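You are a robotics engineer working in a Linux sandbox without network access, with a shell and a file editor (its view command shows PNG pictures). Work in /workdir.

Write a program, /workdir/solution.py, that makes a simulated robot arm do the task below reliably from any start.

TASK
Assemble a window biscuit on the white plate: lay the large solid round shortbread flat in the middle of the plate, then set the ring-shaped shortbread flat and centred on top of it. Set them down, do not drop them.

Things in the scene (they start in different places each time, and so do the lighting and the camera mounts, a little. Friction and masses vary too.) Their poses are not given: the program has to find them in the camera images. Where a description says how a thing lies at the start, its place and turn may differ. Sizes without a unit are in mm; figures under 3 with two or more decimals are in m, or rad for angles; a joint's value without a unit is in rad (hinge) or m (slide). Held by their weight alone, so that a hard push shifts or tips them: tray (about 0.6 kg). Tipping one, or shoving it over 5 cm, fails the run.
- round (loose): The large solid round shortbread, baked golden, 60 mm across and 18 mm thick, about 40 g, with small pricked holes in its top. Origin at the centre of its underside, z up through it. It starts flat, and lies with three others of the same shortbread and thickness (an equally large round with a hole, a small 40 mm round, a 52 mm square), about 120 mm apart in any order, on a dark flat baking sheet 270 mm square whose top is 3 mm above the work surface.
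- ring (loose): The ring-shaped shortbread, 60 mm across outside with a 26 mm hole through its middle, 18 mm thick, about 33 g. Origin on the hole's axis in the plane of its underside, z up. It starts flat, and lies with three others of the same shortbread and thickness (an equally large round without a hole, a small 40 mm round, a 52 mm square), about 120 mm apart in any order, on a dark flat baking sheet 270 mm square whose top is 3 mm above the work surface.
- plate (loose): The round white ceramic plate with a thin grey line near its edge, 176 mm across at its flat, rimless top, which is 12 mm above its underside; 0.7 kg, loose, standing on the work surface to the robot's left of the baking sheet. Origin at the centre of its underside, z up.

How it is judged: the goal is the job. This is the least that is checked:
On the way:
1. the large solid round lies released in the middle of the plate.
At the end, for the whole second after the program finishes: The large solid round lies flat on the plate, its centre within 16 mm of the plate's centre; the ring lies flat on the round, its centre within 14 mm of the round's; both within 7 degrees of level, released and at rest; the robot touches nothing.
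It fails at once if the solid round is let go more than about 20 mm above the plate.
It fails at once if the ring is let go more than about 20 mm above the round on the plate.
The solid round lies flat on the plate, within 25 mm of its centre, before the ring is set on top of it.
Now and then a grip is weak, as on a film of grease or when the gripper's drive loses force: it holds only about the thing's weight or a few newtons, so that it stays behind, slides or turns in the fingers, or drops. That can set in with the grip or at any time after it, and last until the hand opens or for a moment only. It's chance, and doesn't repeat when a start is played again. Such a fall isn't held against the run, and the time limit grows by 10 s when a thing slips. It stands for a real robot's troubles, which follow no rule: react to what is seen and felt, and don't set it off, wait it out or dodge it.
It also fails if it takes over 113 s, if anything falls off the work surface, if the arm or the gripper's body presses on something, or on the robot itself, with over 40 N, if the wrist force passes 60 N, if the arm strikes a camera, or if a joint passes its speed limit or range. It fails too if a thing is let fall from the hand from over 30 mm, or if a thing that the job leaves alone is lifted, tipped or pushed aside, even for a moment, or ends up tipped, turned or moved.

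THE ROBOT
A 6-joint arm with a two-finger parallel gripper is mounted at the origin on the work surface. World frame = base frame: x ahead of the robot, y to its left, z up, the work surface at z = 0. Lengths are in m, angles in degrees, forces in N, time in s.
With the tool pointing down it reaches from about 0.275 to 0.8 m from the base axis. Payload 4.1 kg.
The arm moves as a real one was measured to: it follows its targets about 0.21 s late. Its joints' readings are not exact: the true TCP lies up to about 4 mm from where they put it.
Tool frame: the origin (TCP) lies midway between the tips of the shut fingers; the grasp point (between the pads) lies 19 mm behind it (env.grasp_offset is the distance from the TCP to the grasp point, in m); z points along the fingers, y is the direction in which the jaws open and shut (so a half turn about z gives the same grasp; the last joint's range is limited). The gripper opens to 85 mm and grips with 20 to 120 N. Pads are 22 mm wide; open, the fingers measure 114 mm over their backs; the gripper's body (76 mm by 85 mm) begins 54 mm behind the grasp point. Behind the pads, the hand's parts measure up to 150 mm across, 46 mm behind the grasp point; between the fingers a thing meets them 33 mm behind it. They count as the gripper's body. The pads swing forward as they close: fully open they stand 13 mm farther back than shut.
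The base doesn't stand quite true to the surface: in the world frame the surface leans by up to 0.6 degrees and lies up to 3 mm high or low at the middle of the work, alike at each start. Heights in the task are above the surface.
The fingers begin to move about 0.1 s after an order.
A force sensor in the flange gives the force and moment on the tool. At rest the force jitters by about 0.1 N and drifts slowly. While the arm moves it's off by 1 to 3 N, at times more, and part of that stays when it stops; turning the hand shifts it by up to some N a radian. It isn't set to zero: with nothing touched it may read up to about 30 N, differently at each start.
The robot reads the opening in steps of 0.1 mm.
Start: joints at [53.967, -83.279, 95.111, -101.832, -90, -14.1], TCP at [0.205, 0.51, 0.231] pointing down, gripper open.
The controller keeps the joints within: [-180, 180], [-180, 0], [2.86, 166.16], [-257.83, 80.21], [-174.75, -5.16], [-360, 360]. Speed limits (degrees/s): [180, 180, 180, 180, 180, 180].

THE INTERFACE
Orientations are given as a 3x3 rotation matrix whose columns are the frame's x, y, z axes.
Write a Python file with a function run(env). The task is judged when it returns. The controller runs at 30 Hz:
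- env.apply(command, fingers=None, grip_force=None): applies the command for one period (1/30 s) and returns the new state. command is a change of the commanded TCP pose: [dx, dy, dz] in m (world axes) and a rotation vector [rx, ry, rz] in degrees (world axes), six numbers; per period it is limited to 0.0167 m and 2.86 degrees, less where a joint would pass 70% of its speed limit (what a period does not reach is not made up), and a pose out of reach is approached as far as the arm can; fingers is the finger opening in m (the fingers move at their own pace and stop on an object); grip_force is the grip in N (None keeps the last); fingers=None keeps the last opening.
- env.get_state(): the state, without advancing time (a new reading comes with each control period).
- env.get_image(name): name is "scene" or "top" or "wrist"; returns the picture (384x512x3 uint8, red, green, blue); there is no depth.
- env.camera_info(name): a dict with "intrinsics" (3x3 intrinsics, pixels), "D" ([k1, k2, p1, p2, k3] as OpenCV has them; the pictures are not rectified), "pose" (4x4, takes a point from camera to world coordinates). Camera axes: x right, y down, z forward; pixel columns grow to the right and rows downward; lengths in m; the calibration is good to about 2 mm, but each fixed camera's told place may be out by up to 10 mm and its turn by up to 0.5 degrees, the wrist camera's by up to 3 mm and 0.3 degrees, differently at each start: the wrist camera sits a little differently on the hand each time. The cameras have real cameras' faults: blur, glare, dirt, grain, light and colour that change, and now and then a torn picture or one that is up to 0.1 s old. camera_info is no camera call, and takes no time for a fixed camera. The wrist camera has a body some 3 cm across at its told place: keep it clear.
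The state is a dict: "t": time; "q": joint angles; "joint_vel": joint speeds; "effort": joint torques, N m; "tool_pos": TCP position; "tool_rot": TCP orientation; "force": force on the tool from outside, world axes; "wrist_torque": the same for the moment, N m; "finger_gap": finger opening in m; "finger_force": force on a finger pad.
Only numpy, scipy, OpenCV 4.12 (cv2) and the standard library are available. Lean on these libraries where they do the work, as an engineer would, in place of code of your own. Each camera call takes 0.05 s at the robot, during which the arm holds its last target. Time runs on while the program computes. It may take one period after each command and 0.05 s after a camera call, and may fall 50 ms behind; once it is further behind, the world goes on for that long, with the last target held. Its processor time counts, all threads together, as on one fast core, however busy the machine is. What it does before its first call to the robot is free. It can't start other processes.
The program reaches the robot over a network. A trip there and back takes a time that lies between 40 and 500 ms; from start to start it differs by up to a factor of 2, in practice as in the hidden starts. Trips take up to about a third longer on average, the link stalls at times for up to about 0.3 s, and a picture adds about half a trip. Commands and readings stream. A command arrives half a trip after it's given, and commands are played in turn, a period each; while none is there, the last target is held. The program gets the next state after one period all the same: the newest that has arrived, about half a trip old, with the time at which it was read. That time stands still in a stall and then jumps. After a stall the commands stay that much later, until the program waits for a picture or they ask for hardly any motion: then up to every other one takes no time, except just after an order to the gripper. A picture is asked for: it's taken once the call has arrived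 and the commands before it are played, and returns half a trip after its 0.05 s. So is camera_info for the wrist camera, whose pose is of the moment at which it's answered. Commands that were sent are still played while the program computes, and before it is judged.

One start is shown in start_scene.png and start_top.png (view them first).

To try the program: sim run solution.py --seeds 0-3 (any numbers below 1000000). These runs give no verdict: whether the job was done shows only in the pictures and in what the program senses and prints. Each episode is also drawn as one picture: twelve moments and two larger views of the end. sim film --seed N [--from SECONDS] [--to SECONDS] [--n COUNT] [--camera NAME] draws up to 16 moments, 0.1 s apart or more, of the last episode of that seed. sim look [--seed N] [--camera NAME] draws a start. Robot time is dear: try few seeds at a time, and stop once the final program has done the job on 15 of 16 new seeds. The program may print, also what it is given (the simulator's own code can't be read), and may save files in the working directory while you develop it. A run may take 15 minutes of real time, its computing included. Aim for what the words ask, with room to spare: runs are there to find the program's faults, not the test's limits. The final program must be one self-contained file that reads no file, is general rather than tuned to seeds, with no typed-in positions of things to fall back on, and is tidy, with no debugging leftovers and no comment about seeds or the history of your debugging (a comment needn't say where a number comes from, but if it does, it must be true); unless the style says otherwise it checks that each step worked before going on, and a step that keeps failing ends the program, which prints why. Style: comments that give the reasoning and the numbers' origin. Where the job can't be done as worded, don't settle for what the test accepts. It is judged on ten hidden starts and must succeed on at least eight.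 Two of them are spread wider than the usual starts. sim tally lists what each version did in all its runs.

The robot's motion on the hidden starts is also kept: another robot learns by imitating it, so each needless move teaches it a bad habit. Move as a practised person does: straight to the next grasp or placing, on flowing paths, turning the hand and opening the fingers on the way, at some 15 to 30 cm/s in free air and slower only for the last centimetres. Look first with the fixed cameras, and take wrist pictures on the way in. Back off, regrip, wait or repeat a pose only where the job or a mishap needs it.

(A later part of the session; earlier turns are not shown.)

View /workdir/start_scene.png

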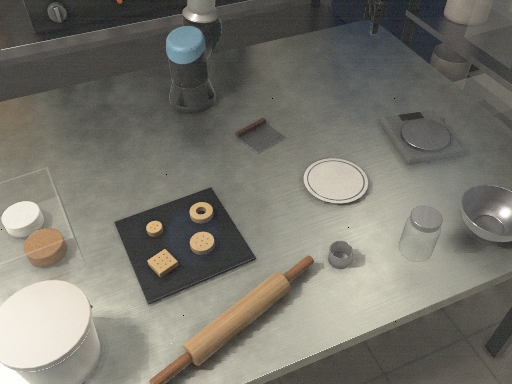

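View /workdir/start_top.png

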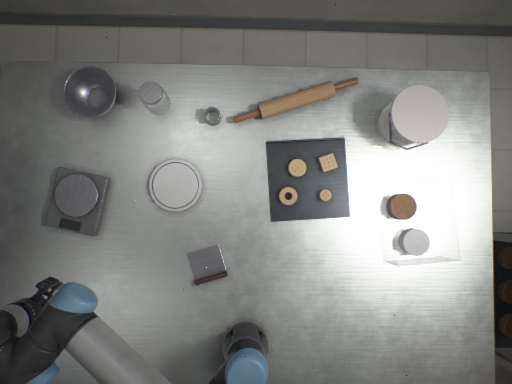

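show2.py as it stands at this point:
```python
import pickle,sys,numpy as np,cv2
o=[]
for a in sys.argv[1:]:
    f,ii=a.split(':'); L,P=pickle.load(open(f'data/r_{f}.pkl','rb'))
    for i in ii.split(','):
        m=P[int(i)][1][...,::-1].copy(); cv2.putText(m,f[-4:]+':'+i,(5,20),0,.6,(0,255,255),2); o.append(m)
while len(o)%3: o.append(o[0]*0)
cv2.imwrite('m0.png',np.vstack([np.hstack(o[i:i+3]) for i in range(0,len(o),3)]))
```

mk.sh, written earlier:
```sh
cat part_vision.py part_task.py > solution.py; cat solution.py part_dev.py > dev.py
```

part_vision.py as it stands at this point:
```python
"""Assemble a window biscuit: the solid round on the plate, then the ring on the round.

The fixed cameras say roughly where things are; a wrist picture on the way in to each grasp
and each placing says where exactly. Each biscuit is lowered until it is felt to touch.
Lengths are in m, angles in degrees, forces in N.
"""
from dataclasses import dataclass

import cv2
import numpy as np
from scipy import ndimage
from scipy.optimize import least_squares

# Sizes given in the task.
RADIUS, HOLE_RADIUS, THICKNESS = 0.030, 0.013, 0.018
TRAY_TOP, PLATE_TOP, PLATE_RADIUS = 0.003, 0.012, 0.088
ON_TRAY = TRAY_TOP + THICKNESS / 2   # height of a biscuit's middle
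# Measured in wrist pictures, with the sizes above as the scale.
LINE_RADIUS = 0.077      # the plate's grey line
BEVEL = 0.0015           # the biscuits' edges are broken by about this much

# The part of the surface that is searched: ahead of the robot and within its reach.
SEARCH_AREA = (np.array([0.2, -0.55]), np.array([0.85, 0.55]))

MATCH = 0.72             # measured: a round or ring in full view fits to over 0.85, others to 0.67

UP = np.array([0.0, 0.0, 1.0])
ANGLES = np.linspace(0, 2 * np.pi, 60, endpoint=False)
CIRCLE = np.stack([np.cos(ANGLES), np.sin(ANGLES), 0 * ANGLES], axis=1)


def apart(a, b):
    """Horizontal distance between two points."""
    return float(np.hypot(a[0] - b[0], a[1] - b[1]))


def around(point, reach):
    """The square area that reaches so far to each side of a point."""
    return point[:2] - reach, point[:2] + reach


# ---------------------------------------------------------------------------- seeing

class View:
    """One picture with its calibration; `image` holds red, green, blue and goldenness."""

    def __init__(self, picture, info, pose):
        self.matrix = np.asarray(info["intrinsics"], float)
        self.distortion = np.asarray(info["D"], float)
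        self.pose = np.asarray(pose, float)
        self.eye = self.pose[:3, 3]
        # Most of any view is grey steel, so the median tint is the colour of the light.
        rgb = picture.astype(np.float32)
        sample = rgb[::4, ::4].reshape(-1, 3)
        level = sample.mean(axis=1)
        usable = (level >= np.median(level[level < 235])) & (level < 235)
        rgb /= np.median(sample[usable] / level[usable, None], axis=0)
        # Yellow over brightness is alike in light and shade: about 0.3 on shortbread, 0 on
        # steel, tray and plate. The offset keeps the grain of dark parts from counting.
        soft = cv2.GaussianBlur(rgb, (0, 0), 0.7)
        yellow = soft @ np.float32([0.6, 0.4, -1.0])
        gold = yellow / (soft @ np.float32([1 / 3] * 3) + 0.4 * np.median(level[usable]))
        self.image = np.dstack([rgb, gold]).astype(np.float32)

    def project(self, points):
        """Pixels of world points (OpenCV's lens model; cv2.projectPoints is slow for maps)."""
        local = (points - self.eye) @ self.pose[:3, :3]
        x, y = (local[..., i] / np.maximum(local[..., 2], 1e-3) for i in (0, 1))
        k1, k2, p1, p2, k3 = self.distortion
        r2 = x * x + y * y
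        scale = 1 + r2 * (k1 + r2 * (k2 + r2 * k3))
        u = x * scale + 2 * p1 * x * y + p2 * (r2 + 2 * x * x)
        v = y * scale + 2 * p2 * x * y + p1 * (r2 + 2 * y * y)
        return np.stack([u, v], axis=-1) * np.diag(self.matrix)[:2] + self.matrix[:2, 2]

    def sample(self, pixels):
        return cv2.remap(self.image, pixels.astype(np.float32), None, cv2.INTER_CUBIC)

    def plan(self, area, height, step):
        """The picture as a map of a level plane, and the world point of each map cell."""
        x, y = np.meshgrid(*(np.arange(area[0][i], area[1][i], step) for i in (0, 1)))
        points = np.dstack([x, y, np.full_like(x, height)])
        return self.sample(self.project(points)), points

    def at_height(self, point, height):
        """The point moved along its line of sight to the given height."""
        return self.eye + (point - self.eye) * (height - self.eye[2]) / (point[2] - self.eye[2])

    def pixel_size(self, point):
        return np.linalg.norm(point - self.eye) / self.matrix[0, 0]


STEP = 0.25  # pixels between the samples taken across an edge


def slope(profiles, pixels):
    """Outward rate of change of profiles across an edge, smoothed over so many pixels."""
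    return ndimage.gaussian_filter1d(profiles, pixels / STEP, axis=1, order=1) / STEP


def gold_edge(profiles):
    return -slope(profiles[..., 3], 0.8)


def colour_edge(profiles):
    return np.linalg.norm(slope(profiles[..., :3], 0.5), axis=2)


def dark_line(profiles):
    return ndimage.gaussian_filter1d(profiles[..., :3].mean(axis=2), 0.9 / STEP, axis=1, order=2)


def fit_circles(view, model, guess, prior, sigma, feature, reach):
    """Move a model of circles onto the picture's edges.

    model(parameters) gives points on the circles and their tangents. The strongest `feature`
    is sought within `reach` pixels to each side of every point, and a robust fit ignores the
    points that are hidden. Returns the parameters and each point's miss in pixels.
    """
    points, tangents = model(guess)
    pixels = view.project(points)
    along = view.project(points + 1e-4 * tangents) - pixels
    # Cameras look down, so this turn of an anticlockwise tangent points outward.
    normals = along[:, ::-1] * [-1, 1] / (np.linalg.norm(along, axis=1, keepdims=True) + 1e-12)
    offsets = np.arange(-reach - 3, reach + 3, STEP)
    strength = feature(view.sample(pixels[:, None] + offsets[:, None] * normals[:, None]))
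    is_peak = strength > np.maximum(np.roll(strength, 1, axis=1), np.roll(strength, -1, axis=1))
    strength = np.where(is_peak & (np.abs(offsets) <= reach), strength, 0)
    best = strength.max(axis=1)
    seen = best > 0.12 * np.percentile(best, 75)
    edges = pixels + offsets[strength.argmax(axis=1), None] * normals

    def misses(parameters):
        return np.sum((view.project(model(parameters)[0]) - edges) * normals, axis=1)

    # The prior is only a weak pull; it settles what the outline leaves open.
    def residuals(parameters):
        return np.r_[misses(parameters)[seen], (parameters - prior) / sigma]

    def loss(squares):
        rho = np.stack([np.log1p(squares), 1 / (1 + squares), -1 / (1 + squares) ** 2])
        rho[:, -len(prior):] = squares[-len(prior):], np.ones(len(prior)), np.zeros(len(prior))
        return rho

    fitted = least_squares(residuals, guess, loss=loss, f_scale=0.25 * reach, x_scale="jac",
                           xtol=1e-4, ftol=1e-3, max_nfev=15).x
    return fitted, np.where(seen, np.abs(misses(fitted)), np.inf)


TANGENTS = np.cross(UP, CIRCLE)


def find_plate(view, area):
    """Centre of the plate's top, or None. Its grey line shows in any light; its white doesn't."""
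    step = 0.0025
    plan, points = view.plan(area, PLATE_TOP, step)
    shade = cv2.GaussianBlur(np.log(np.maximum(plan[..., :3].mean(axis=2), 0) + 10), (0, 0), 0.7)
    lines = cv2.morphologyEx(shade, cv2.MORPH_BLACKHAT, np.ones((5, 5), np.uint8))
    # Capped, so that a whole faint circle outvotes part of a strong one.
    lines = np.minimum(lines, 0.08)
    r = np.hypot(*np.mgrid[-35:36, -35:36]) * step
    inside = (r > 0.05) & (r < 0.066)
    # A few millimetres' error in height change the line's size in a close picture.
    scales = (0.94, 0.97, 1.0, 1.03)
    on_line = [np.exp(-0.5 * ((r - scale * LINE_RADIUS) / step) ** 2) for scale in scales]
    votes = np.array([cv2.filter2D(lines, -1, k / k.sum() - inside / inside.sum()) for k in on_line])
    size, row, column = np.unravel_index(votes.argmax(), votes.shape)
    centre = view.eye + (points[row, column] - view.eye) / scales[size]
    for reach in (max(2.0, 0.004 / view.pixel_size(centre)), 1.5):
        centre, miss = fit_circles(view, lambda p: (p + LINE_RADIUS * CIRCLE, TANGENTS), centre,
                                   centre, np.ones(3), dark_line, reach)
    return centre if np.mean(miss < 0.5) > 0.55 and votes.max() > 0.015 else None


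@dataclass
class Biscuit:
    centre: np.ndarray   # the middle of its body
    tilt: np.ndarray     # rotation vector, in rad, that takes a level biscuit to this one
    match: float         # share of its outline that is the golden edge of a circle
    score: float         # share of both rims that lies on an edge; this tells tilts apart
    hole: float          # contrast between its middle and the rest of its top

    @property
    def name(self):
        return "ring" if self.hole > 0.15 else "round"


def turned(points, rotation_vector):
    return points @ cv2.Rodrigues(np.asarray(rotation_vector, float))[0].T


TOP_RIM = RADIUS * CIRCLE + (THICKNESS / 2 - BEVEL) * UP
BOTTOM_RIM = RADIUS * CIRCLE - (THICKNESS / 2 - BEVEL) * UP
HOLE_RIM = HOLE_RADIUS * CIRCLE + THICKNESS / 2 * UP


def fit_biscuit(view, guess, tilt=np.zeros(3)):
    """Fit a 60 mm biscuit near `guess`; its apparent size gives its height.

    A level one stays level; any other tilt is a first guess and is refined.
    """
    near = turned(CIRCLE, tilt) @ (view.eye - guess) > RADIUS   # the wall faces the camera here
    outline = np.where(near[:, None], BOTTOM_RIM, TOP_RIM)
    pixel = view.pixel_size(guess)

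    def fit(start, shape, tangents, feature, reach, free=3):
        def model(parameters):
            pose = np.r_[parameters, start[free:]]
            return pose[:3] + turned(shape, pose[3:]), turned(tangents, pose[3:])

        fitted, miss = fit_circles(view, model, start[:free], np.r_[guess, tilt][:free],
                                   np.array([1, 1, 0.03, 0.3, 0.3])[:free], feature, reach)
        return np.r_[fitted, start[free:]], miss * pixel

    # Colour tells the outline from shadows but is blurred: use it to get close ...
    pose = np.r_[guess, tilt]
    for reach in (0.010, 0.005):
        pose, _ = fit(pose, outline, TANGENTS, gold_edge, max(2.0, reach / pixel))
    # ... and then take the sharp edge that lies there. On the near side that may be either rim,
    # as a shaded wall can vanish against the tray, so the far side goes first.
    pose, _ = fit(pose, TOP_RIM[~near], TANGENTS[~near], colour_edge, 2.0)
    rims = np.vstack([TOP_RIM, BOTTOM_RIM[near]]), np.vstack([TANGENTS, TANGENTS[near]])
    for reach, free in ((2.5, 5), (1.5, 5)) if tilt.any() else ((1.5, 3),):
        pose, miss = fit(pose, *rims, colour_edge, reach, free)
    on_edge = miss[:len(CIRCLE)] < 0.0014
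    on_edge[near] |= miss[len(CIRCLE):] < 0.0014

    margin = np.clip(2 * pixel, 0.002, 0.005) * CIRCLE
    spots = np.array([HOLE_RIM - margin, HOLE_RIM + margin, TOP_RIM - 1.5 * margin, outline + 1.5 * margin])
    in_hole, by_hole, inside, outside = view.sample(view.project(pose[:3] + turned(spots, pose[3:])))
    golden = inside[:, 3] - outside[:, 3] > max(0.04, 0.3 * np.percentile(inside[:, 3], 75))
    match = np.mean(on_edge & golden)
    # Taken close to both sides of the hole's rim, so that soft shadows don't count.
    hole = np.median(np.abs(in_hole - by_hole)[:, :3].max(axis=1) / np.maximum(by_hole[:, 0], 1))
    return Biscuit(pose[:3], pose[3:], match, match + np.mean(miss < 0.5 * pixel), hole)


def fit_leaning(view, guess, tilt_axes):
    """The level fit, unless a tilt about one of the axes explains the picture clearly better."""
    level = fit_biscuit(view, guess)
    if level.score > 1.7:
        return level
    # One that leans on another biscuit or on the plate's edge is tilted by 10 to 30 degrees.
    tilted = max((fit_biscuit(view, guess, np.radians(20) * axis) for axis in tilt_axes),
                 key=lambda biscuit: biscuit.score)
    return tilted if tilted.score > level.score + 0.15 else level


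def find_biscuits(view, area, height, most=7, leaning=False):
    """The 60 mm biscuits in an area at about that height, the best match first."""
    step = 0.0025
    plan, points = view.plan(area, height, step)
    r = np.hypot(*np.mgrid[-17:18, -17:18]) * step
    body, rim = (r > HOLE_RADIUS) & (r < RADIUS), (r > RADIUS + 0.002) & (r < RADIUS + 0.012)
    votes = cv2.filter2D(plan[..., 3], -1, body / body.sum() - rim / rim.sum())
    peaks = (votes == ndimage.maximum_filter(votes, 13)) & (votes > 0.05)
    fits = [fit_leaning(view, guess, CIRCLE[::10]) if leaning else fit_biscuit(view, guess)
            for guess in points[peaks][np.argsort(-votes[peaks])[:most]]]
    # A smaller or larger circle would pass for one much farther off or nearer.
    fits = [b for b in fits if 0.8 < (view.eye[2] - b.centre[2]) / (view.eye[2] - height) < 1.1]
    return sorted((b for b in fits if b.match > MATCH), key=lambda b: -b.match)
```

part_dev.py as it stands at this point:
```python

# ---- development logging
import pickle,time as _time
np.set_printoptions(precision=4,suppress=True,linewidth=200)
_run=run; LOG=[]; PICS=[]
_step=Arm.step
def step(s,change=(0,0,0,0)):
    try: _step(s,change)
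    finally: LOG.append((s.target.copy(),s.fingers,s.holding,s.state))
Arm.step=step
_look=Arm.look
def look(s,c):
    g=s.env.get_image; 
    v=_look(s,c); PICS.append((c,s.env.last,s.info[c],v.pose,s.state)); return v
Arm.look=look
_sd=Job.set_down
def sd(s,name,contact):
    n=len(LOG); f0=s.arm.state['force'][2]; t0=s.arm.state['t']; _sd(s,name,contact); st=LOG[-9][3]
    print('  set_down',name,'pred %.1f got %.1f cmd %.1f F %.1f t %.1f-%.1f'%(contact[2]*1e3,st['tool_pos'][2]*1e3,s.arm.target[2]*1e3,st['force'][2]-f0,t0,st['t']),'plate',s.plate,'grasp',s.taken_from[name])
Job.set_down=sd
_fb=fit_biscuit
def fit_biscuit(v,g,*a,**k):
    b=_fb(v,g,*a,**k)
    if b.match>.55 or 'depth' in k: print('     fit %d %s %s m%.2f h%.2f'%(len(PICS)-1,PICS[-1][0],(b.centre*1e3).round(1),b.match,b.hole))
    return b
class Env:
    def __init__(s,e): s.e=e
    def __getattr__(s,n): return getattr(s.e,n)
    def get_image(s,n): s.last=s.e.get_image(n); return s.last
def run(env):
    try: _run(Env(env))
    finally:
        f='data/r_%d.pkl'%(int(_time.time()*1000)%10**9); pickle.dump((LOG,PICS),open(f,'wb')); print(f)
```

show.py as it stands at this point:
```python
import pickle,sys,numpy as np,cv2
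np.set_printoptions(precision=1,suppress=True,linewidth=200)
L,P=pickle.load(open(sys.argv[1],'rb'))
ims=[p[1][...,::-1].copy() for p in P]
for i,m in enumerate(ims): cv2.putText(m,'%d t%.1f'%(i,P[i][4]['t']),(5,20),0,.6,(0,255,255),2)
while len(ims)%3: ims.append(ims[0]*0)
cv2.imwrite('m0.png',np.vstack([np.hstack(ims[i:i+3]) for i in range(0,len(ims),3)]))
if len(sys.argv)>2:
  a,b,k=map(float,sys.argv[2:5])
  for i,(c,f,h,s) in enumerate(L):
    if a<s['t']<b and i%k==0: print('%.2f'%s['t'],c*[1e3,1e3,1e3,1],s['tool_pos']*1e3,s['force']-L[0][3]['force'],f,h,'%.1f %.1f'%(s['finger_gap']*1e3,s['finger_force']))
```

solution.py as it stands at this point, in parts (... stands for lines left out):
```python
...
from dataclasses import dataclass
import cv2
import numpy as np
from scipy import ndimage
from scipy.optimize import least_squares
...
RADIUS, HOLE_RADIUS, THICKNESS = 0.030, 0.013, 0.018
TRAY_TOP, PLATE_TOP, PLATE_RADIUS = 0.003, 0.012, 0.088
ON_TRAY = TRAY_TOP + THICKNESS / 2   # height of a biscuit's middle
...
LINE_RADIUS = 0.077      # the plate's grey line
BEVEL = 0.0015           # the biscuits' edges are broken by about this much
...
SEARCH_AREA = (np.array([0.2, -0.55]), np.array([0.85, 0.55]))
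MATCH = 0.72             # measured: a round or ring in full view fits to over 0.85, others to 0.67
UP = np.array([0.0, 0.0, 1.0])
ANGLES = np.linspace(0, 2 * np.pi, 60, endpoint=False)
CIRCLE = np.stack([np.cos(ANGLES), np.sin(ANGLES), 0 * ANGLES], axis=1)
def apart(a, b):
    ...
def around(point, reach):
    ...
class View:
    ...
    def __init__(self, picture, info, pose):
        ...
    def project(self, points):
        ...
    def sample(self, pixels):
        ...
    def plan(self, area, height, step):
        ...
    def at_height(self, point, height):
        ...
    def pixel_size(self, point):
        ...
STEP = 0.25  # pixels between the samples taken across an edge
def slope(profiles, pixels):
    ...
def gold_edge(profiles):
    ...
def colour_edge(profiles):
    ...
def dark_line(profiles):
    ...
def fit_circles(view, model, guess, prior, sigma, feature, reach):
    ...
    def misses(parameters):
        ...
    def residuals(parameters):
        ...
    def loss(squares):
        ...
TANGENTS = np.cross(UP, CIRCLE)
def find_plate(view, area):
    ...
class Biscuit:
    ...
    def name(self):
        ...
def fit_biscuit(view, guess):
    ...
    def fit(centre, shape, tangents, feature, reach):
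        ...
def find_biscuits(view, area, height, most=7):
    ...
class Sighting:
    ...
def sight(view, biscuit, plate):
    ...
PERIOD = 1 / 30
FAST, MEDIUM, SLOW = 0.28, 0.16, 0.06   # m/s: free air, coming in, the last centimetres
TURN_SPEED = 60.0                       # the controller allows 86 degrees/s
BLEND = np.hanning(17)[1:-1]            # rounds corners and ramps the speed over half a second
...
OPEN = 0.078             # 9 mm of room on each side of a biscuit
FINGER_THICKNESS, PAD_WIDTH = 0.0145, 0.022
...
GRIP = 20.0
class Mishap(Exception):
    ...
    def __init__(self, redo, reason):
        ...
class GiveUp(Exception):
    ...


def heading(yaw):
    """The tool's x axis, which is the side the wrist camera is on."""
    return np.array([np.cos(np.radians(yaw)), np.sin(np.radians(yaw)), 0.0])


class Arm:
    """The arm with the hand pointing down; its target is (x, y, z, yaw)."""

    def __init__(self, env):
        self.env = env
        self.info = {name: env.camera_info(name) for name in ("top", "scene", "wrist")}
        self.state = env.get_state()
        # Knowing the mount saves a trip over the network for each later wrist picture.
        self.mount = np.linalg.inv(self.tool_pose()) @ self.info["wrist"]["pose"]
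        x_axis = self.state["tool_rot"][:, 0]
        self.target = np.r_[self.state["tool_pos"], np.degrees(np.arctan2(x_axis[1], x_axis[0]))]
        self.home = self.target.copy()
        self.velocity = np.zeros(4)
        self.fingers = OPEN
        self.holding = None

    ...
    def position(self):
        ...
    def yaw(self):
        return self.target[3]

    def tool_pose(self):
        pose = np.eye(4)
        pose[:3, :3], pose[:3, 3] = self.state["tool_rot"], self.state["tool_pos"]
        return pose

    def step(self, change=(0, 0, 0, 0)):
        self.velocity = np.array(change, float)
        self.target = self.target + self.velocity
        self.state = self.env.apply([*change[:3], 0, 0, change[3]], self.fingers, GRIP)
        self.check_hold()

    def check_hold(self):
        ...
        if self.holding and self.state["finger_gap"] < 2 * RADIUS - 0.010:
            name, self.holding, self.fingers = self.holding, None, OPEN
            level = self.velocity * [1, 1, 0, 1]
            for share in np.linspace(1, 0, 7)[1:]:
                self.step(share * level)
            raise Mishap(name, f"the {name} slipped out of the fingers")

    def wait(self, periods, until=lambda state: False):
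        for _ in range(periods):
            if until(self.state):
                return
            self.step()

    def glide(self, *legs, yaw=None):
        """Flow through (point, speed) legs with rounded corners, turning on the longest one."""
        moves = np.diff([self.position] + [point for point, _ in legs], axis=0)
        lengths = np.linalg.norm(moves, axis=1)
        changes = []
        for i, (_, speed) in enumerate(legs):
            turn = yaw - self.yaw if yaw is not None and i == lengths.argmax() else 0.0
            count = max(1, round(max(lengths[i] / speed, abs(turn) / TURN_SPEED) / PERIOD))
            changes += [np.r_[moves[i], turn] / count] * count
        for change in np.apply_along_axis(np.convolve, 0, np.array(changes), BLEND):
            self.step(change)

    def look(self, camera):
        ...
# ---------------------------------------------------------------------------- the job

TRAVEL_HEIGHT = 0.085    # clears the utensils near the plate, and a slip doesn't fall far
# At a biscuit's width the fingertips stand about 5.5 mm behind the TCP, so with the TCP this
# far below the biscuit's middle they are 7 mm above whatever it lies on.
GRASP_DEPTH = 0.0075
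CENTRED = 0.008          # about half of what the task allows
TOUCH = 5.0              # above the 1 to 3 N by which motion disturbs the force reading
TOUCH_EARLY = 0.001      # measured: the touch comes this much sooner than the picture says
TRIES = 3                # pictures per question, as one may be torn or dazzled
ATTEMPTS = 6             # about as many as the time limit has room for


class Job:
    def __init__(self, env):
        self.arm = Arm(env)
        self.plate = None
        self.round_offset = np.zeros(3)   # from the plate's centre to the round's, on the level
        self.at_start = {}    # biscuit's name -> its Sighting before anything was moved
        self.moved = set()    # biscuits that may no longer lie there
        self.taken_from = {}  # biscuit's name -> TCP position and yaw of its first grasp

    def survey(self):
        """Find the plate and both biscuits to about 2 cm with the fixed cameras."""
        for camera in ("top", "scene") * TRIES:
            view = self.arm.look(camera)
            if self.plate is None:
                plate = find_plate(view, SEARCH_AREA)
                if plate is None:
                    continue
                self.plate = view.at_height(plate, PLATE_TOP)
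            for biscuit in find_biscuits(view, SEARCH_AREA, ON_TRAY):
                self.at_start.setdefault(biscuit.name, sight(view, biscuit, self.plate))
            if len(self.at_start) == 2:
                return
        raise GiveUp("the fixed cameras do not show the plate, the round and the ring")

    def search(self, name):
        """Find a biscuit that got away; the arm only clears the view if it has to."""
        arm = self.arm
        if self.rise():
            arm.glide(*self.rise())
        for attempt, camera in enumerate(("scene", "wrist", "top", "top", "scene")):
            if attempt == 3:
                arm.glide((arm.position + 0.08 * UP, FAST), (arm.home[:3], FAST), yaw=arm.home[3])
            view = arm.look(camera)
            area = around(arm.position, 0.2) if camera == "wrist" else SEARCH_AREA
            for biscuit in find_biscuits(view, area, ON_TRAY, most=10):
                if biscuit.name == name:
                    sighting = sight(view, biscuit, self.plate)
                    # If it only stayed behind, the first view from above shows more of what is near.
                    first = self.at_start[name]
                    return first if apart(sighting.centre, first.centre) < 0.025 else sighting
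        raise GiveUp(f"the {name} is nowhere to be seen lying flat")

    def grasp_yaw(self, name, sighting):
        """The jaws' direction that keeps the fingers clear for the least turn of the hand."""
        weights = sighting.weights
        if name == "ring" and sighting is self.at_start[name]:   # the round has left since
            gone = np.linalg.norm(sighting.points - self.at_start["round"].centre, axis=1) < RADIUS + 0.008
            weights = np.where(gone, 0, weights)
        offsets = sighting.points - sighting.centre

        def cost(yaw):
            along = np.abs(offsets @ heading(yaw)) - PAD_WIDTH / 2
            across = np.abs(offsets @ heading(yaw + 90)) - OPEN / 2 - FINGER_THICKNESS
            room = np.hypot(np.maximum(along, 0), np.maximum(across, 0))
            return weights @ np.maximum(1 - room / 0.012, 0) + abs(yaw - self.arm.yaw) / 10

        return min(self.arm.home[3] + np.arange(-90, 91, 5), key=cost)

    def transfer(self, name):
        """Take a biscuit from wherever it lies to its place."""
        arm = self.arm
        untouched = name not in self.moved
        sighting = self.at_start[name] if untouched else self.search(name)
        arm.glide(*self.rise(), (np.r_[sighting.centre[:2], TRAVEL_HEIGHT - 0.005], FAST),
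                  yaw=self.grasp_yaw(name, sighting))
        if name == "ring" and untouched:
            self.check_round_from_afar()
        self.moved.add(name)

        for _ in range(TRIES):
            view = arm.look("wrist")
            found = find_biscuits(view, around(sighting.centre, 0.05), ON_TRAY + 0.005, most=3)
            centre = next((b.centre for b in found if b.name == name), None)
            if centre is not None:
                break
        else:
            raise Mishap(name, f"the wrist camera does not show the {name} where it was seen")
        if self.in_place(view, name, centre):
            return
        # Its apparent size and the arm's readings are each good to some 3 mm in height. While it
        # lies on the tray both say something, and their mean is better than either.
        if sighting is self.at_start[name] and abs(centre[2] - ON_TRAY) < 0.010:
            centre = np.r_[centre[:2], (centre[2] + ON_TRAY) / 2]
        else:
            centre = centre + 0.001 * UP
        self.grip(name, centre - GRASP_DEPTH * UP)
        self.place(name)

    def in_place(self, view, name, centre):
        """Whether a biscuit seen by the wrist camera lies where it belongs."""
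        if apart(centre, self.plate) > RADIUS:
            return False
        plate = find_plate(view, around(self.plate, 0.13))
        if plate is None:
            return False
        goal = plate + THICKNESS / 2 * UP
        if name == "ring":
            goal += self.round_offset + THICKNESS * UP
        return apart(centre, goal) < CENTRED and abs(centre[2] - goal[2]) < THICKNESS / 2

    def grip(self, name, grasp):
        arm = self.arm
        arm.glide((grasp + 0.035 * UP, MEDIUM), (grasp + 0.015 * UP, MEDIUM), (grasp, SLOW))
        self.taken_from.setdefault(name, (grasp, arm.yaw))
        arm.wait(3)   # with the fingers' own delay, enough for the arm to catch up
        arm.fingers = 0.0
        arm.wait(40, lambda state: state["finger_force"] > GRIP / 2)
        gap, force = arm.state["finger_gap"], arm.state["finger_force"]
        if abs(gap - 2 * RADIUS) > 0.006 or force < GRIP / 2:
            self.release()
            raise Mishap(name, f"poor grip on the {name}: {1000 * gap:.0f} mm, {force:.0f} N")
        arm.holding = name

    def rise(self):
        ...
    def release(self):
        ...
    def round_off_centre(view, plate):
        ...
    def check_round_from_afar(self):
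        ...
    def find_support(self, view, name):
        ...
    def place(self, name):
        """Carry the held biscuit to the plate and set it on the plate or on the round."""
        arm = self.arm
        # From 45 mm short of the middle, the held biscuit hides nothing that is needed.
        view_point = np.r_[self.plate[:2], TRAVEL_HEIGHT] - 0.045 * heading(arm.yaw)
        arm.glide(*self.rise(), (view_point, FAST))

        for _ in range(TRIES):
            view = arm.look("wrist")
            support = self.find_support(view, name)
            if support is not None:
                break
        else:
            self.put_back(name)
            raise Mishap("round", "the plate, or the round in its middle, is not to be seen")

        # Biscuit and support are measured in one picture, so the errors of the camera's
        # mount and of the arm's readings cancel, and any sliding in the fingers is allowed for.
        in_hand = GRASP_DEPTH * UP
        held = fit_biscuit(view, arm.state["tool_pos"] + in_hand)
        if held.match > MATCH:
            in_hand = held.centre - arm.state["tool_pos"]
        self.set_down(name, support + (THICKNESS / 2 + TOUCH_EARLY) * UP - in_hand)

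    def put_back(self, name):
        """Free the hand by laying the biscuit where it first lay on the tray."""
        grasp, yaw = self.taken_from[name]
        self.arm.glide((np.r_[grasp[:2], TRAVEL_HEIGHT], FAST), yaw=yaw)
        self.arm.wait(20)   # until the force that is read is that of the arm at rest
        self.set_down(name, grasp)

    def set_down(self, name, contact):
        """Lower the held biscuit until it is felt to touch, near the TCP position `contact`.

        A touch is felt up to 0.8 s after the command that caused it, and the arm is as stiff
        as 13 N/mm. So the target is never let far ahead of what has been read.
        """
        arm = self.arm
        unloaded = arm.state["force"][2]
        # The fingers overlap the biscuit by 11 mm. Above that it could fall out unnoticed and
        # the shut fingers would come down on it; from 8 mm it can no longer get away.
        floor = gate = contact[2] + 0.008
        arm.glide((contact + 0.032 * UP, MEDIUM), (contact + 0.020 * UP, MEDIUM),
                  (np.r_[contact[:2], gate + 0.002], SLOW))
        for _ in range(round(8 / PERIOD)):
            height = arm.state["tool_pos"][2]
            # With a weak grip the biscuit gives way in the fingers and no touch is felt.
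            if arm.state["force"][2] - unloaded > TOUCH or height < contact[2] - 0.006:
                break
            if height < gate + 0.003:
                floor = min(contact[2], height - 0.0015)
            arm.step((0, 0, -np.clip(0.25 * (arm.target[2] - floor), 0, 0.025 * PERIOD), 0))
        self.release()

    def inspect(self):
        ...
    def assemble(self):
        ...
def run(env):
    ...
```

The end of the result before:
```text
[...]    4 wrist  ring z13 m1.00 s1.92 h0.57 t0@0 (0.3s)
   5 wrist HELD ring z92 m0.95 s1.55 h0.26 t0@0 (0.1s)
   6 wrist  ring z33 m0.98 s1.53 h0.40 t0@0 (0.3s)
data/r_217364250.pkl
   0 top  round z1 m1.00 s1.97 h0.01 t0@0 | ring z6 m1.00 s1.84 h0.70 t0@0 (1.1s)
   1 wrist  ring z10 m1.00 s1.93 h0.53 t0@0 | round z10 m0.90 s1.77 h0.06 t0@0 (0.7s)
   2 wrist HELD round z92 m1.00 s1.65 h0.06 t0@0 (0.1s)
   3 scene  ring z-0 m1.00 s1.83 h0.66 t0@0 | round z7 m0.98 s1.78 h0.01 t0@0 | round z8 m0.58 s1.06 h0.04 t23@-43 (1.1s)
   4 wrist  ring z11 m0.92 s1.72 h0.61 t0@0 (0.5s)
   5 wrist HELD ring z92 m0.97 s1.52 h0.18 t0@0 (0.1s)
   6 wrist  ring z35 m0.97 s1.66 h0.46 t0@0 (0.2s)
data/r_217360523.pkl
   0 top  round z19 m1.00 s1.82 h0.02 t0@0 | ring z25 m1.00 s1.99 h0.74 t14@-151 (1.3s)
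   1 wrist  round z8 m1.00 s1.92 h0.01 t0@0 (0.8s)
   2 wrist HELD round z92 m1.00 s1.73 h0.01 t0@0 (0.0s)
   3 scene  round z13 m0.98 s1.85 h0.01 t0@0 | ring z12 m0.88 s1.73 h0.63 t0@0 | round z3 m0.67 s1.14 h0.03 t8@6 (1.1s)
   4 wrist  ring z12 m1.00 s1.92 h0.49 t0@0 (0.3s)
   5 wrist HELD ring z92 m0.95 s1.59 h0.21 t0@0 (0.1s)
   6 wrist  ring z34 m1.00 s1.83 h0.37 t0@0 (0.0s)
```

```bash
cd /workdir; python3 - <<'E'
s=open('part_task.py').read()
def rep(a,b):
    global s
    assert s.count(a)==1,(s.count(a),a); s=s.replace(a,b)
rep('''class Arm:
    """The arm with the hand pointing down; its target is (x, y, z, yaw)."""
''','''def orientation(yaw, pitch):
    """The hand's turn about the vertical and then about the jaws' own direction."""
    return Rotation.from_euler("ZY", [yaw, pitch], degrees=True)


class Arm:
    """The arm with the hand pointing down; its target is (x, y, z, yaw, pitch)."""
''')
rep("np.degrees(np.arctan2(x_axis[1], x_axis[0]))]","np.degrees(np.arctan2(x_axis[1], x_axis[0])), 0]")
rep('''        self.velocity = np.zeros(4)
        self.fingers = OPEN
        self.holding = None
''','''        self.velocity = np.zeros(5)
        self.fingers = OPEN
        self.holding = None          # the name of the biscuit in the fingers
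        self.lift_off = -np.inf      # up to this height it has hardly left the ground
        self.lost_at = None          # where the hand was when a biscuit last got away
''')
a=s.index("    def step(self"); b=s.index("    def wait(self")
s=s[:a]+'''    def step(self, change=(0, 0, 0, 0, 0)):
        self.velocity = np.array(change, float)
        before, self.target = self.target, self.target + self.velocity
        turn = orientation(*self.target[3:]) * orientation(*before[3:]).inv()
        self.state = self.env.apply([*change[:3], *turn.as_rotvec(degrees=True)], self.fingers, GRIP)
        self.check_hold()

    def check_hold(self):
        """Open the hand and brake if the biscuit is gone, or the grip fails as the lift begins.

        Higher up, a weak grip is still better than none, so the hand stays shut.
        """
        if not self.holding:
            return
        if self.target[2] > self.lift_off:
            self.lift_off = -np.inf
        gone = self.state["finger_gap"] < 2 * RADIUS - 0.010
        weak = self.state["finger_force"] < GRIP / 4 and self.target[2] < self.lift_off
        if gone or weak:
            name, self.holding, self.fingers = self.holding, None, OPEN
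            self.lost_at = self.state["tool_pos"]
            velocity = np.r_[self.velocity[:2], max(self.velocity[2], 0), self.velocity[3:]]
            for share in np.linspace(1, 0, 7)[1:]:
                self.step(share * velocity)
            raise Mishap(name, f"the {name} slipped out" if gone else f"the grip on the {name} failed")

'''+s[b:]
rep('''    def glide(self, *legs, yaw=None):''','''    def glide(self, *legs, yaw=None, pitch=0.0):''')
rep('''        changes = []
''','''        whole_turn = np.array([self.yaw if yaw is None else yaw, pitch]) - self.target[3:]
        changes = []
''')
rep('''            turn = yaw - self.yaw if yaw is not None and i == lengths.argmax() else 0.0
''','''            turn = whole_turn * (i == lengths.argmax())
''')
rep("abs(turn) / TURN_SPEED","np.linalg.norm(turn) / TURN_SPEED")
rep("0.025 * PERIOD), 0))","0.025 * PERIOD), 0, 0))")
a=s.index("    def search(self"); b=s.index("    def grasp_yaw")
s=s[:a]+'''    def search(self, name):
        """Find a biscuit that got away; the arm only clears the view if it has to."""
        arm = self.arm
        for attempt, camera in enumerate(("scene", "wrist", "top", "top", "scene")):
            if camera == "wrist":
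                spot = arm.position if arm.lost_at is None else arm.lost_at
                arm.glide(*self.rise(), (np.r_[spot[:2], TRAVEL_HEIGHT + 0.02], FAST))
            elif attempt == 3:
                arm.glide((arm.position + 0.08 * UP, FAST), (arm.home[:3], FAST), yaw=arm.home[3])
            elif self.rise():
                arm.glide(*self.rise())
            view = arm.look(camera)
            area = around(arm.position, 0.18) if camera == "wrist" else SEARCH_AREA
            for leaning in (False, True):   # the search for a leaning one takes a second
                for biscuit in find_biscuits(view, area, ON_TRAY, most=10, leaning=leaning):
                    sighting = sight(view, biscuit, self.plate)
                    if biscuit.name == name and all(
                            apart(sighting.centre, spot) > 0.01 for spot in self.not_at[name]):
                        return sighting
        raise GiveUp(f"the {name} is nowhere to be seen lying flat or leaning")

'''+s[b:]
rep('''        self.moved = set()    # biscuits that may no longer lie there
''','''        self.expected = {}    # the same for those that should still lie where they were seen
        self.not_at = {"round": [], "ring": []}   # sightings that a closer look did not bear out
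''')
rep('''            if len(self.at_start) == 2:
''','''            if len(self.at_start) == 2:
                self.expected = dict(self.at_start)
''')
a=s.index("    def transfer(self"); b=s.index("    def in_place")
s=s[:a]+'''    def transfer(self, name):
        """Take a biscuit from wherever it lies to its place."""
        arm = self.arm
        sighting = self.expected.get(name) or self.search(name)
        arm.glide(*self.rise(), (np.r_[sighting.centre[:2], TRAVEL_HEIGHT - 0.005], FAST),
                  yaw=self.grasp_yaw(name, sighting))
        if name == "ring" and name not in self.taken_from:
            self.check_round_from_afar()
        self.expected.pop(name, None)

        view, biscuit = self.look_closely(name, sighting)
        if self.in_place(view, name, biscuit.centre):
            return
        centre = biscuit.centre
        # Its apparent size and the arm's readings are each good to some 3 mm in height. While it
        # lies on the tray both say something, and their mean is better than either.
        if sighting is self.at_start[name] and abs(centre[2] - ON_TRAY) < 0.010:
            centre = np.r_[centre[:2], (centre[2] + ON_TRAY) / 2]
        yaw = arm.yaw
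        if np.linalg.norm(biscuit.tilt) > LEANING:   # grip it across its one level diameter
            level = np.degrees(np.arctan2(biscuit.tilt[1], biscuit.tilt[0]))
            yaw += (level - yaw) % 180 - 90
        arm.lost_at = None
        try:
            self.grip(name, centre - GRASP_DEPTH * UP, yaw)
            self.place(name)
        except Mishap:
            if arm.lost_at is not None and apart(arm.lost_at, centre) < 0.015:
                self.expected[name] = sighting   # it only stayed behind
            raise

    def look_closely(self, name, sighting):
        for _ in range(TRIES):
            view = self.arm.look("wrist")
            for biscuit in find_biscuits(view, around(sighting.centre, 0.05), ON_TRAY + 0.005,
                                         most=2, leaning=name in self.taken_from):
                if biscuit.name == name:
                    return view, biscuit
        self.not_at[name].append(sighting.centre)
        raise Mishap(name, f"the wrist camera does not show the {name} where it was seen")

'''+s[b:]
rep('''    def grip(self, name, grasp):''','''    def grip(self, name, grasp, yaw):''')
rep('''(grasp + 0.015 * UP, MEDIUM), (grasp, SLOW))''','''(grasp + 0.015 * UP, MEDIUM), (grasp, SLOW), yaw=yaw)''')
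rep('''            self.release()
            raise Mishap(name, f"poor''','''            self.release()
            arm.lost_at = grasp
            raise Mishap(name, f"poor''')
rep("        arm.holding = name\n","        arm.holding, arm.lift_off = name, grasp[2] + 0.020\n")
a=s.index("        in_hand = GRASP_DEPTH * UP"); b=s.index("    def put_back")
s=s[:a]+'''        in_hand, pitch = GRASP_DEPTH * UP, 0.0
        jaws = heading(arm.yaw + 90)
        held = fit_leaning(view, arm.state["tool_pos"] + in_hand, (jaws, -jaws))
        if held.match > MATCH:
            in_hand = held.centre - arm.state["tool_pos"]
            # It can only tilt about the jaws' direction; the hand tilts back to lay it flat.
            if abs(held.tilt @ jaws) > LEANING:
                pitch = -np.clip(held.tilt @ jaws, -MOST_PITCH, MOST_PITCH)
        contact = support + (THICKNESS / 2 + TOUCH_EARLY) * UP - turned(in_hand, pitch * jaws)
        self.set_down(contact, np.degrees(pitch))

'''+s[b:]
rep("self.set_down(name, grasp)","self.set_down(grasp)\n        self.expected[name] = self.at_start[name]")
rep("def set_down(self, name, contact):","def set_down(self, contact, pitch=0.0):")
rep("gate + 0.002], SLOW))","gate + 0.002], SLOW), pitch=pitch)")
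rep("TOUCH = 5.0 ","""LEANING = np.radians(7)  # a smaller tilt is within the fit's own error
MOST_PITCH = np.radians(30)   # beyond this the pads' corners would reach below the biscuit
TOUCH = 5.0 """)
open('part_task.py','w').write(s)
s=open('part_vision.py').read()
rep("from scipy.optimize import least_squares\n","from scipy.optimize import least_squares\nfrom scipy.spatial.transform import Rotation\n")
open('part_vision.py','w').write(s)
s=open('part_dev.py').read()
s=s.replace("change=(0,0,0,0)","change=(0,0,0,0,0)").replace("def sd(s,name,contact):","def sd(s,contact,pitch=0.):\n    name=s.arm.holding").replace("_sd(s,name,contact)","_sd(s,contact,pitch)").replace("'plate',s.plate,'grasp',s.taken_from[name]","'pitch %.0f yaw %.0f'%(pitch,s.arm.yaw),'roff',s.round_offset[:2]*1e3")
a=s.index('_fb='); b=s.index('class Env')
s=s[:a]+'''_fb=find_biscuits
def find_biscuits(*a,**k):
    bs=_fb(*a,**k)
    print('     pic %d %s'%(len(PICS)-1,PICS[-1][0]),' | '.join('%s %s m%.2f h%.2f t%.0f'%(b.name,(b.centre*1e3).round(1),b.match,b.hole,np.degrees(np.linalg.norm(b.tilt))) for b in bs))
    return bs
'''+s[b:]
open('part_dev.py','w').write(s)
E
sed -i 's/\[1e3,1e3,1e3,1\]/[1e3,1e3,1e3,1,1]/' show.py
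sh mk.sh
(cat dev.py part_inject.py; echo "PLAN={'ring':.055}") > inj1.py
(cat dev.py part_inject.py; echo "PLAN={'round':.10,'ring':.008}") > inj2.py
sim run inj1.py --seeds 13-14; sim run inj2.py --seeds 15
```

```text
seed 13: ran (36.96 s, 1.68 s of it while the program computed)
  peaks (forces smoothed over 0.04 s; joint_speed as a share of its limit): {'wrist_N': 14.08, 'joint_speed': 0.19}
  printed:
         pic 0 top round [591.6 -36.8   5.6] m1.00 h0.04 t0 | ring [692.3 -53.   13.9] m1.00 h0.73 t0
         pic 1 wrist round [581.3 -42.3   9.1] m1.00 h0.01 t0
      set_down round pred 11.4 got 10.7 cmd 9.4 F 5.8 t 8.9-12.0 pitch 0 yaw 68 roff [0. 0.]
         pic 3 scene round [536.2 227.5  11.1] m0.97 h0.01 t0
         pic 4 wrist ring [682.9 -57.8  10.4] m1.00 h0.66 t0
    INJECT ring 0.05194114323331083 [ 0.5284  0.172   0.0848 68.0674  0.    ]
    19.6 s: the ring slipped out
         pic 5 scene round [533.2 229.5   7.4] m0.83 h0.02 t0
         pic 5 scene round [533.2 229.5   7.4] m0.83 h0.02 t0
         pic 6 wrist round [539.7 223.2  14.1] m0.88 h0.01 t0 | round [523.3 169.8  26.1] m0.78 h0.13 t0
         pic 6 wrist ring [521.3 167.1  26. ] m0.90 h0.31 t18 | round [539.7 223.2  14.1] m0.88 h0.01 t0
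         pic 7 wrist ring [521.5 167.3  26.6] m0.90 h0.30 t18
         pic 8 wrist round [539.8 223.6  14.7] m1.00 h0.01 t0
      set_down ring pred 29.9 got 23.8 cmd 22.6 F 1.3 t 27.9-33.4 pitch 17 yaw 67 roff [1.0055 1.5116]
         pic 9 wrist ring [541.1 225.4  35.4] m1.00 h0.36 t0
    Done: the ring lies centred on the round, in the middle of the plate.
    data/r_218273691.pkl
seed 14: ran (41.07 s, 2.35 s of it while the program computed)
  peaks (forces smoothed over 0.04 s; joint_speed as a share of its limit): {'wrist_N': 23.0, 'joint_speed': 0.26}
  printed:
         pic 0 top ring [606.7  -4.1   3.8] m1.00 h0.68 t0 | round [ 701.5 -137.9  -13. ] m1.00 h0.02 t0
         pic 1 wrist round [ 698.  -144.7    8.7] m1.00 h0.02 t0
      set_down round pred 12.7 got 11.5 cmd 10.0 F 5.3 t 10.9-15.1 pitch 0 yaw 108 roff [0. 0.]
         pic 3 scene 
         pic 4 top 
         pic 5 wrist ring [607.1 -13.6   9.3] m1.00 h0.62 t0
    INJECT ring 0.0534019030673877 [  0.4852   0.0504   0.0846 108.0681   0.    ]
    23.9 s: the ring slipped out
         pic 6 scene 
         pic 6 scene 
         pic 7 wrist round [462.2  98.9  14.8] m0.87 h0.04 t0
         pic 7 wrist ring [482.9  45.8  28.2] m0.90 h0.50 t20 | round [462.2  98.9  14.8] m0.87 h0.04 t0
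         pic 8 wrist ring [483.9  46.2  28.1] m0.92 h0.47 t20
         pic 9 wrist round [462.   98.9  14.2] m1.00 h0.06 t0
      set_down ring pred 30.5 got 31.7 cmd 30.5 F 6.5 t 34.3-37.1 pitch 19 yaw 108 roff [0.5379 1.6587]
         pic 10 wrist ring [462.4 101.2  36.5] m0.95 h0.50 t0
    Done: the ring lies centred on the round, in the middle of the plate.
    data/r_218267246.pkl
seed 13 drawn, picture: /workdir/pics/film_19_13.png
seed 14 drawn, picture: /workdir/pics/film_19_14.png
2 run
seed 15: ran (52.42 s, 2.09 s of it while the program computed)
  peaks (forces smoothed over 0.04 s; joint_speed as a share of its limit): {'wrist_N': 52.39, 'joint_speed': 0.26}
  printed:
         pic 0 top ring [671.9 -56.3  -2.7] m1.00 h0.67 t0 | round [ 604.8 -238.9  -23.9] m1.00 h0.02 t0
         pic 1 wrist round [ 594.4 -233.4   11.2] m0.98 h0.02 t0
    INJECT round 0.0989635122989195 [ 0.5594  0.2471  0.0845 73.0681  0.    ]
    11.3 s: the round slipped out
         pic 2 scene round [558.9 227.8  -0.9] m0.85 h0.01 t0
         pic 3 wrist round [556.  220.5   4.1] m1.00 h0.01 t0
      set_down round pred 11.3 got 8.1 cmd 6.7 F 5.0 t 18.5-23.7 pitch 0 yaw 73 roff [0. 0.]
         pic 5 scene round [577.8 342.8  23.4] m0.95 h0.01 t0
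         pic 6 wrist ring [663.  -57.4  11.1] m1.00 h0.60 t0
         pic 7 wrist round [564.1 345.2  12.9] m1.00 h0.03 t0
    INJECT ring 0.006797633417882655 [ 0.5647  0.3367  0.0619 73.0681  0.    ]
    34.8 s: the ring slipped out
         pic 8 scene 
         pic 8 scene 
         pic 9 wrist round [563.2 343.6  13.9] m0.90 h0.01 t0 | ring [512.  306.9  17.6] m0.85 h0.56 t0
         pic 10 wrist round [564.7 346.4  13.9] m1.00 h0.01 t0 | ring [511.8 308.2  14.5] m0.98 h0.50 t2
         pic 11 wrist round [564.1 346.5  13.8] m1.00 h0.01 t0
      set_down ring pred 24.1 got 25.0 cmd 23.9 F 5.7 t 45.5-48.5 pitch 0 yaw 48 roff [1.8466 2.219 ]
         pic 12 wrist ring [563.7 346.   34.8] m1.00 h0.51 t0
    Done: the ring lies centred on the round, in the middle of the plate.
    data/r_218359950.pkl
seed 15 drawn, picture: /workdir/pics/film_20_15.png
1 run
```

```bash
cd /workdir; python3 show2.py 218273691:7,8,9 218267246:3,4,10 218359950:4,10,11; python3 - <<'E'
import pickle,numpy as np
np.set_printoptions(precision=1,suppress=True,linewidth=200)
L,P=pickle.load(open('data/r_218359950.pkl','rb'))
f=np.array([np.linalg.norm(s['force']-L[0][3]['force']) for *_,s in L]); k=f.argmax()
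for c,fi,h,s in L[k-40:k+16:2]: print('%.2f'%s['t'],c*[1e3,1e3,1e3,1,1],s['tool_pos']*1e3,s['force']-L[0][3]['force'],fi,h,'%.1f %.1f'%(s['finger_gap']*1e3,s['finger_force']))
E
```

View /workdir/m0.png

```text
33.83 [565.7 339.2  58.8  73.1   0. ] [549.5 300.2  85. ] [-0.7 -0.2 -0.4] 0.0 ring 58.4 21.6
33.89 [567.1 342.5  52.6  73.1   0. ] [549.5 300.2  84.9] [-0.8 -0.3  0. ] 0.0 ring 58.4 21.6
33.96 [567.7 344.   47.2  73.1   0. ] [549.6 300.5  84.8] [-0.5 -0.5 -0.1] 0.0 ring 58.4 21.6
34.00 [567.9 344.4  43.2  73.1   0. ] [549.8 300.9  84.6] [-1.  -0.5 -0.1] 0.0 ring 58.4 21.6
34.09 [567.9 344.4  40.9  73.1   0. ] [550.9 303.3  83.3] [-1.3 -1.4 -0.7] 0.0 ring 58.4 21.6
34.11 [567.9 344.4  39.8  73.1   0. ] [551.2 304.1  83. ] [-1.5 -2.   0.3] 0.0 ring 58.4 21.6
34.21 [567.9 344.4  39.4  73.1   0. ] [553.9 310.5  79.6] [-0.8 -0.8  0. ] 0.0 ring 58.4 21.6
34.26 [567.9 344.4  39.4  73.1   0. ] [555.8 314.9  77.1] [-2.1 -0.4  0.5] 0.0 ring 58.4 21.6
34.35 [567.9 344.4  38.5  73.1   0. ] [559.6 323.9  71.3] [-0.2  0.1  0.8] 0.0 ring 59.0 8.8
34.42 [567.9 344.4  38.   73.1   0. ] [562.5 330.8  65.6] [-1.4 -0.4  1. ] 0.0 ring 65.9 0.0
34.49 [567.9 344.4  37.7  73.1   0. ] [564.5 335.8  60. ] [-1.8  0.6  0.6] 0.0 ring 64.6 0.0
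34.55 [567.9 344.4  37.6  73.1   0. ] [565.7 338.9  55.2] [-0.6 -0.2  0. ] 0.0 ring 56.6 0.0
34.66 [567.9 344.4  37.5  73.1   0. ] [567.  342.2  47.7] [-0.8  0.1  0.2] 0.078 None 40.4 0.0
34.72 [567.9 344.4  37.5  73.1   0. ] [567.3 343.1  44.7] [-0.9 -0.5  0.1] 0.078 None 31.5 0.1
34.79 [567.9 344.4  37.5  73.1   0. ] [568.3 344.2  43.6] [-4.6  0.1 28.8] 0.078 None 20.4 14.2
34.82 [567.9 344.4  37.5  73.1   0. ] [568.7 344.5  43.7] [-5.3  0.9 31.4] 0.078 None 16.6 15.6
34.88 [567.9 344.4  37.7  73.1   0. ] [569.4 345.   43.6] [-0.5 -0.1 35.7] 0.078 None 6.6 18.7
34.95 [567.9 344.4  39.   73.1   0. ] [569.9 345.1  43.3] [-4.4 -0.9 39.3] 0.078 None 0.1 19.5
35.02 [567.9 344.4  42.8  73.1   0. ] [570.  345.3  43.1] [-8.2 -1.3 46.1] 0.078 None 0.0 22.9
35.04 [567.9 344.4  49.6  73.1   0. ] [570.1 345.3  43.1] [-8.5 -1.5 47.2] 0.078 None 0.0 23.4
35.15 [567.9 344.4  58.7  73.1   0. ] [570.3 345.5  43. ] [-9.6 -1.5 52. ] 0.078 None 0.0 25.8
35.17 [567.9 344.4  67.9  73.1   0. ] [570.3 345.5  43. ] [-9.  -1.3 51.5] 0.078 None 0.0 25.6
35.29 [567.9 344.4  74.7  73.1   0. ] [570.9 345.4  43. ] [-5.  -2.2 51.6] 0.078 None 3.2 25.6
35.34 [567.9 344.4  78.5  73.1   0. ] [570.9 345.4  43. ] [-5.4 -2.2 52. ] 0.078 None 3.2 25.8
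35.42 [567.9 344.4  79.8  73.1   0. ] [570.9 345.4  43. ] [-5.5 -2.1 52.2] 0.078 None 3.2 25.8
35.46 [567.9 344.4  80.   73.1   0. ] [570.9 345.4  43. ] [-5.2 -2.3 51.6] 0.078 None 3.2 25.6
37.61 [567.9 344.4  80.2  73.1   0. ] [567.9 344.4  80. ] [-1.3 -0.3  0.6] 0.078 None 78.0 0.0
37.72 [567.8 344.2  81.7  73.1   0. ] [567.9 344.4  80. ] [-1.1 -0.2  0.8] 0.078 None 78.0 0.0
```

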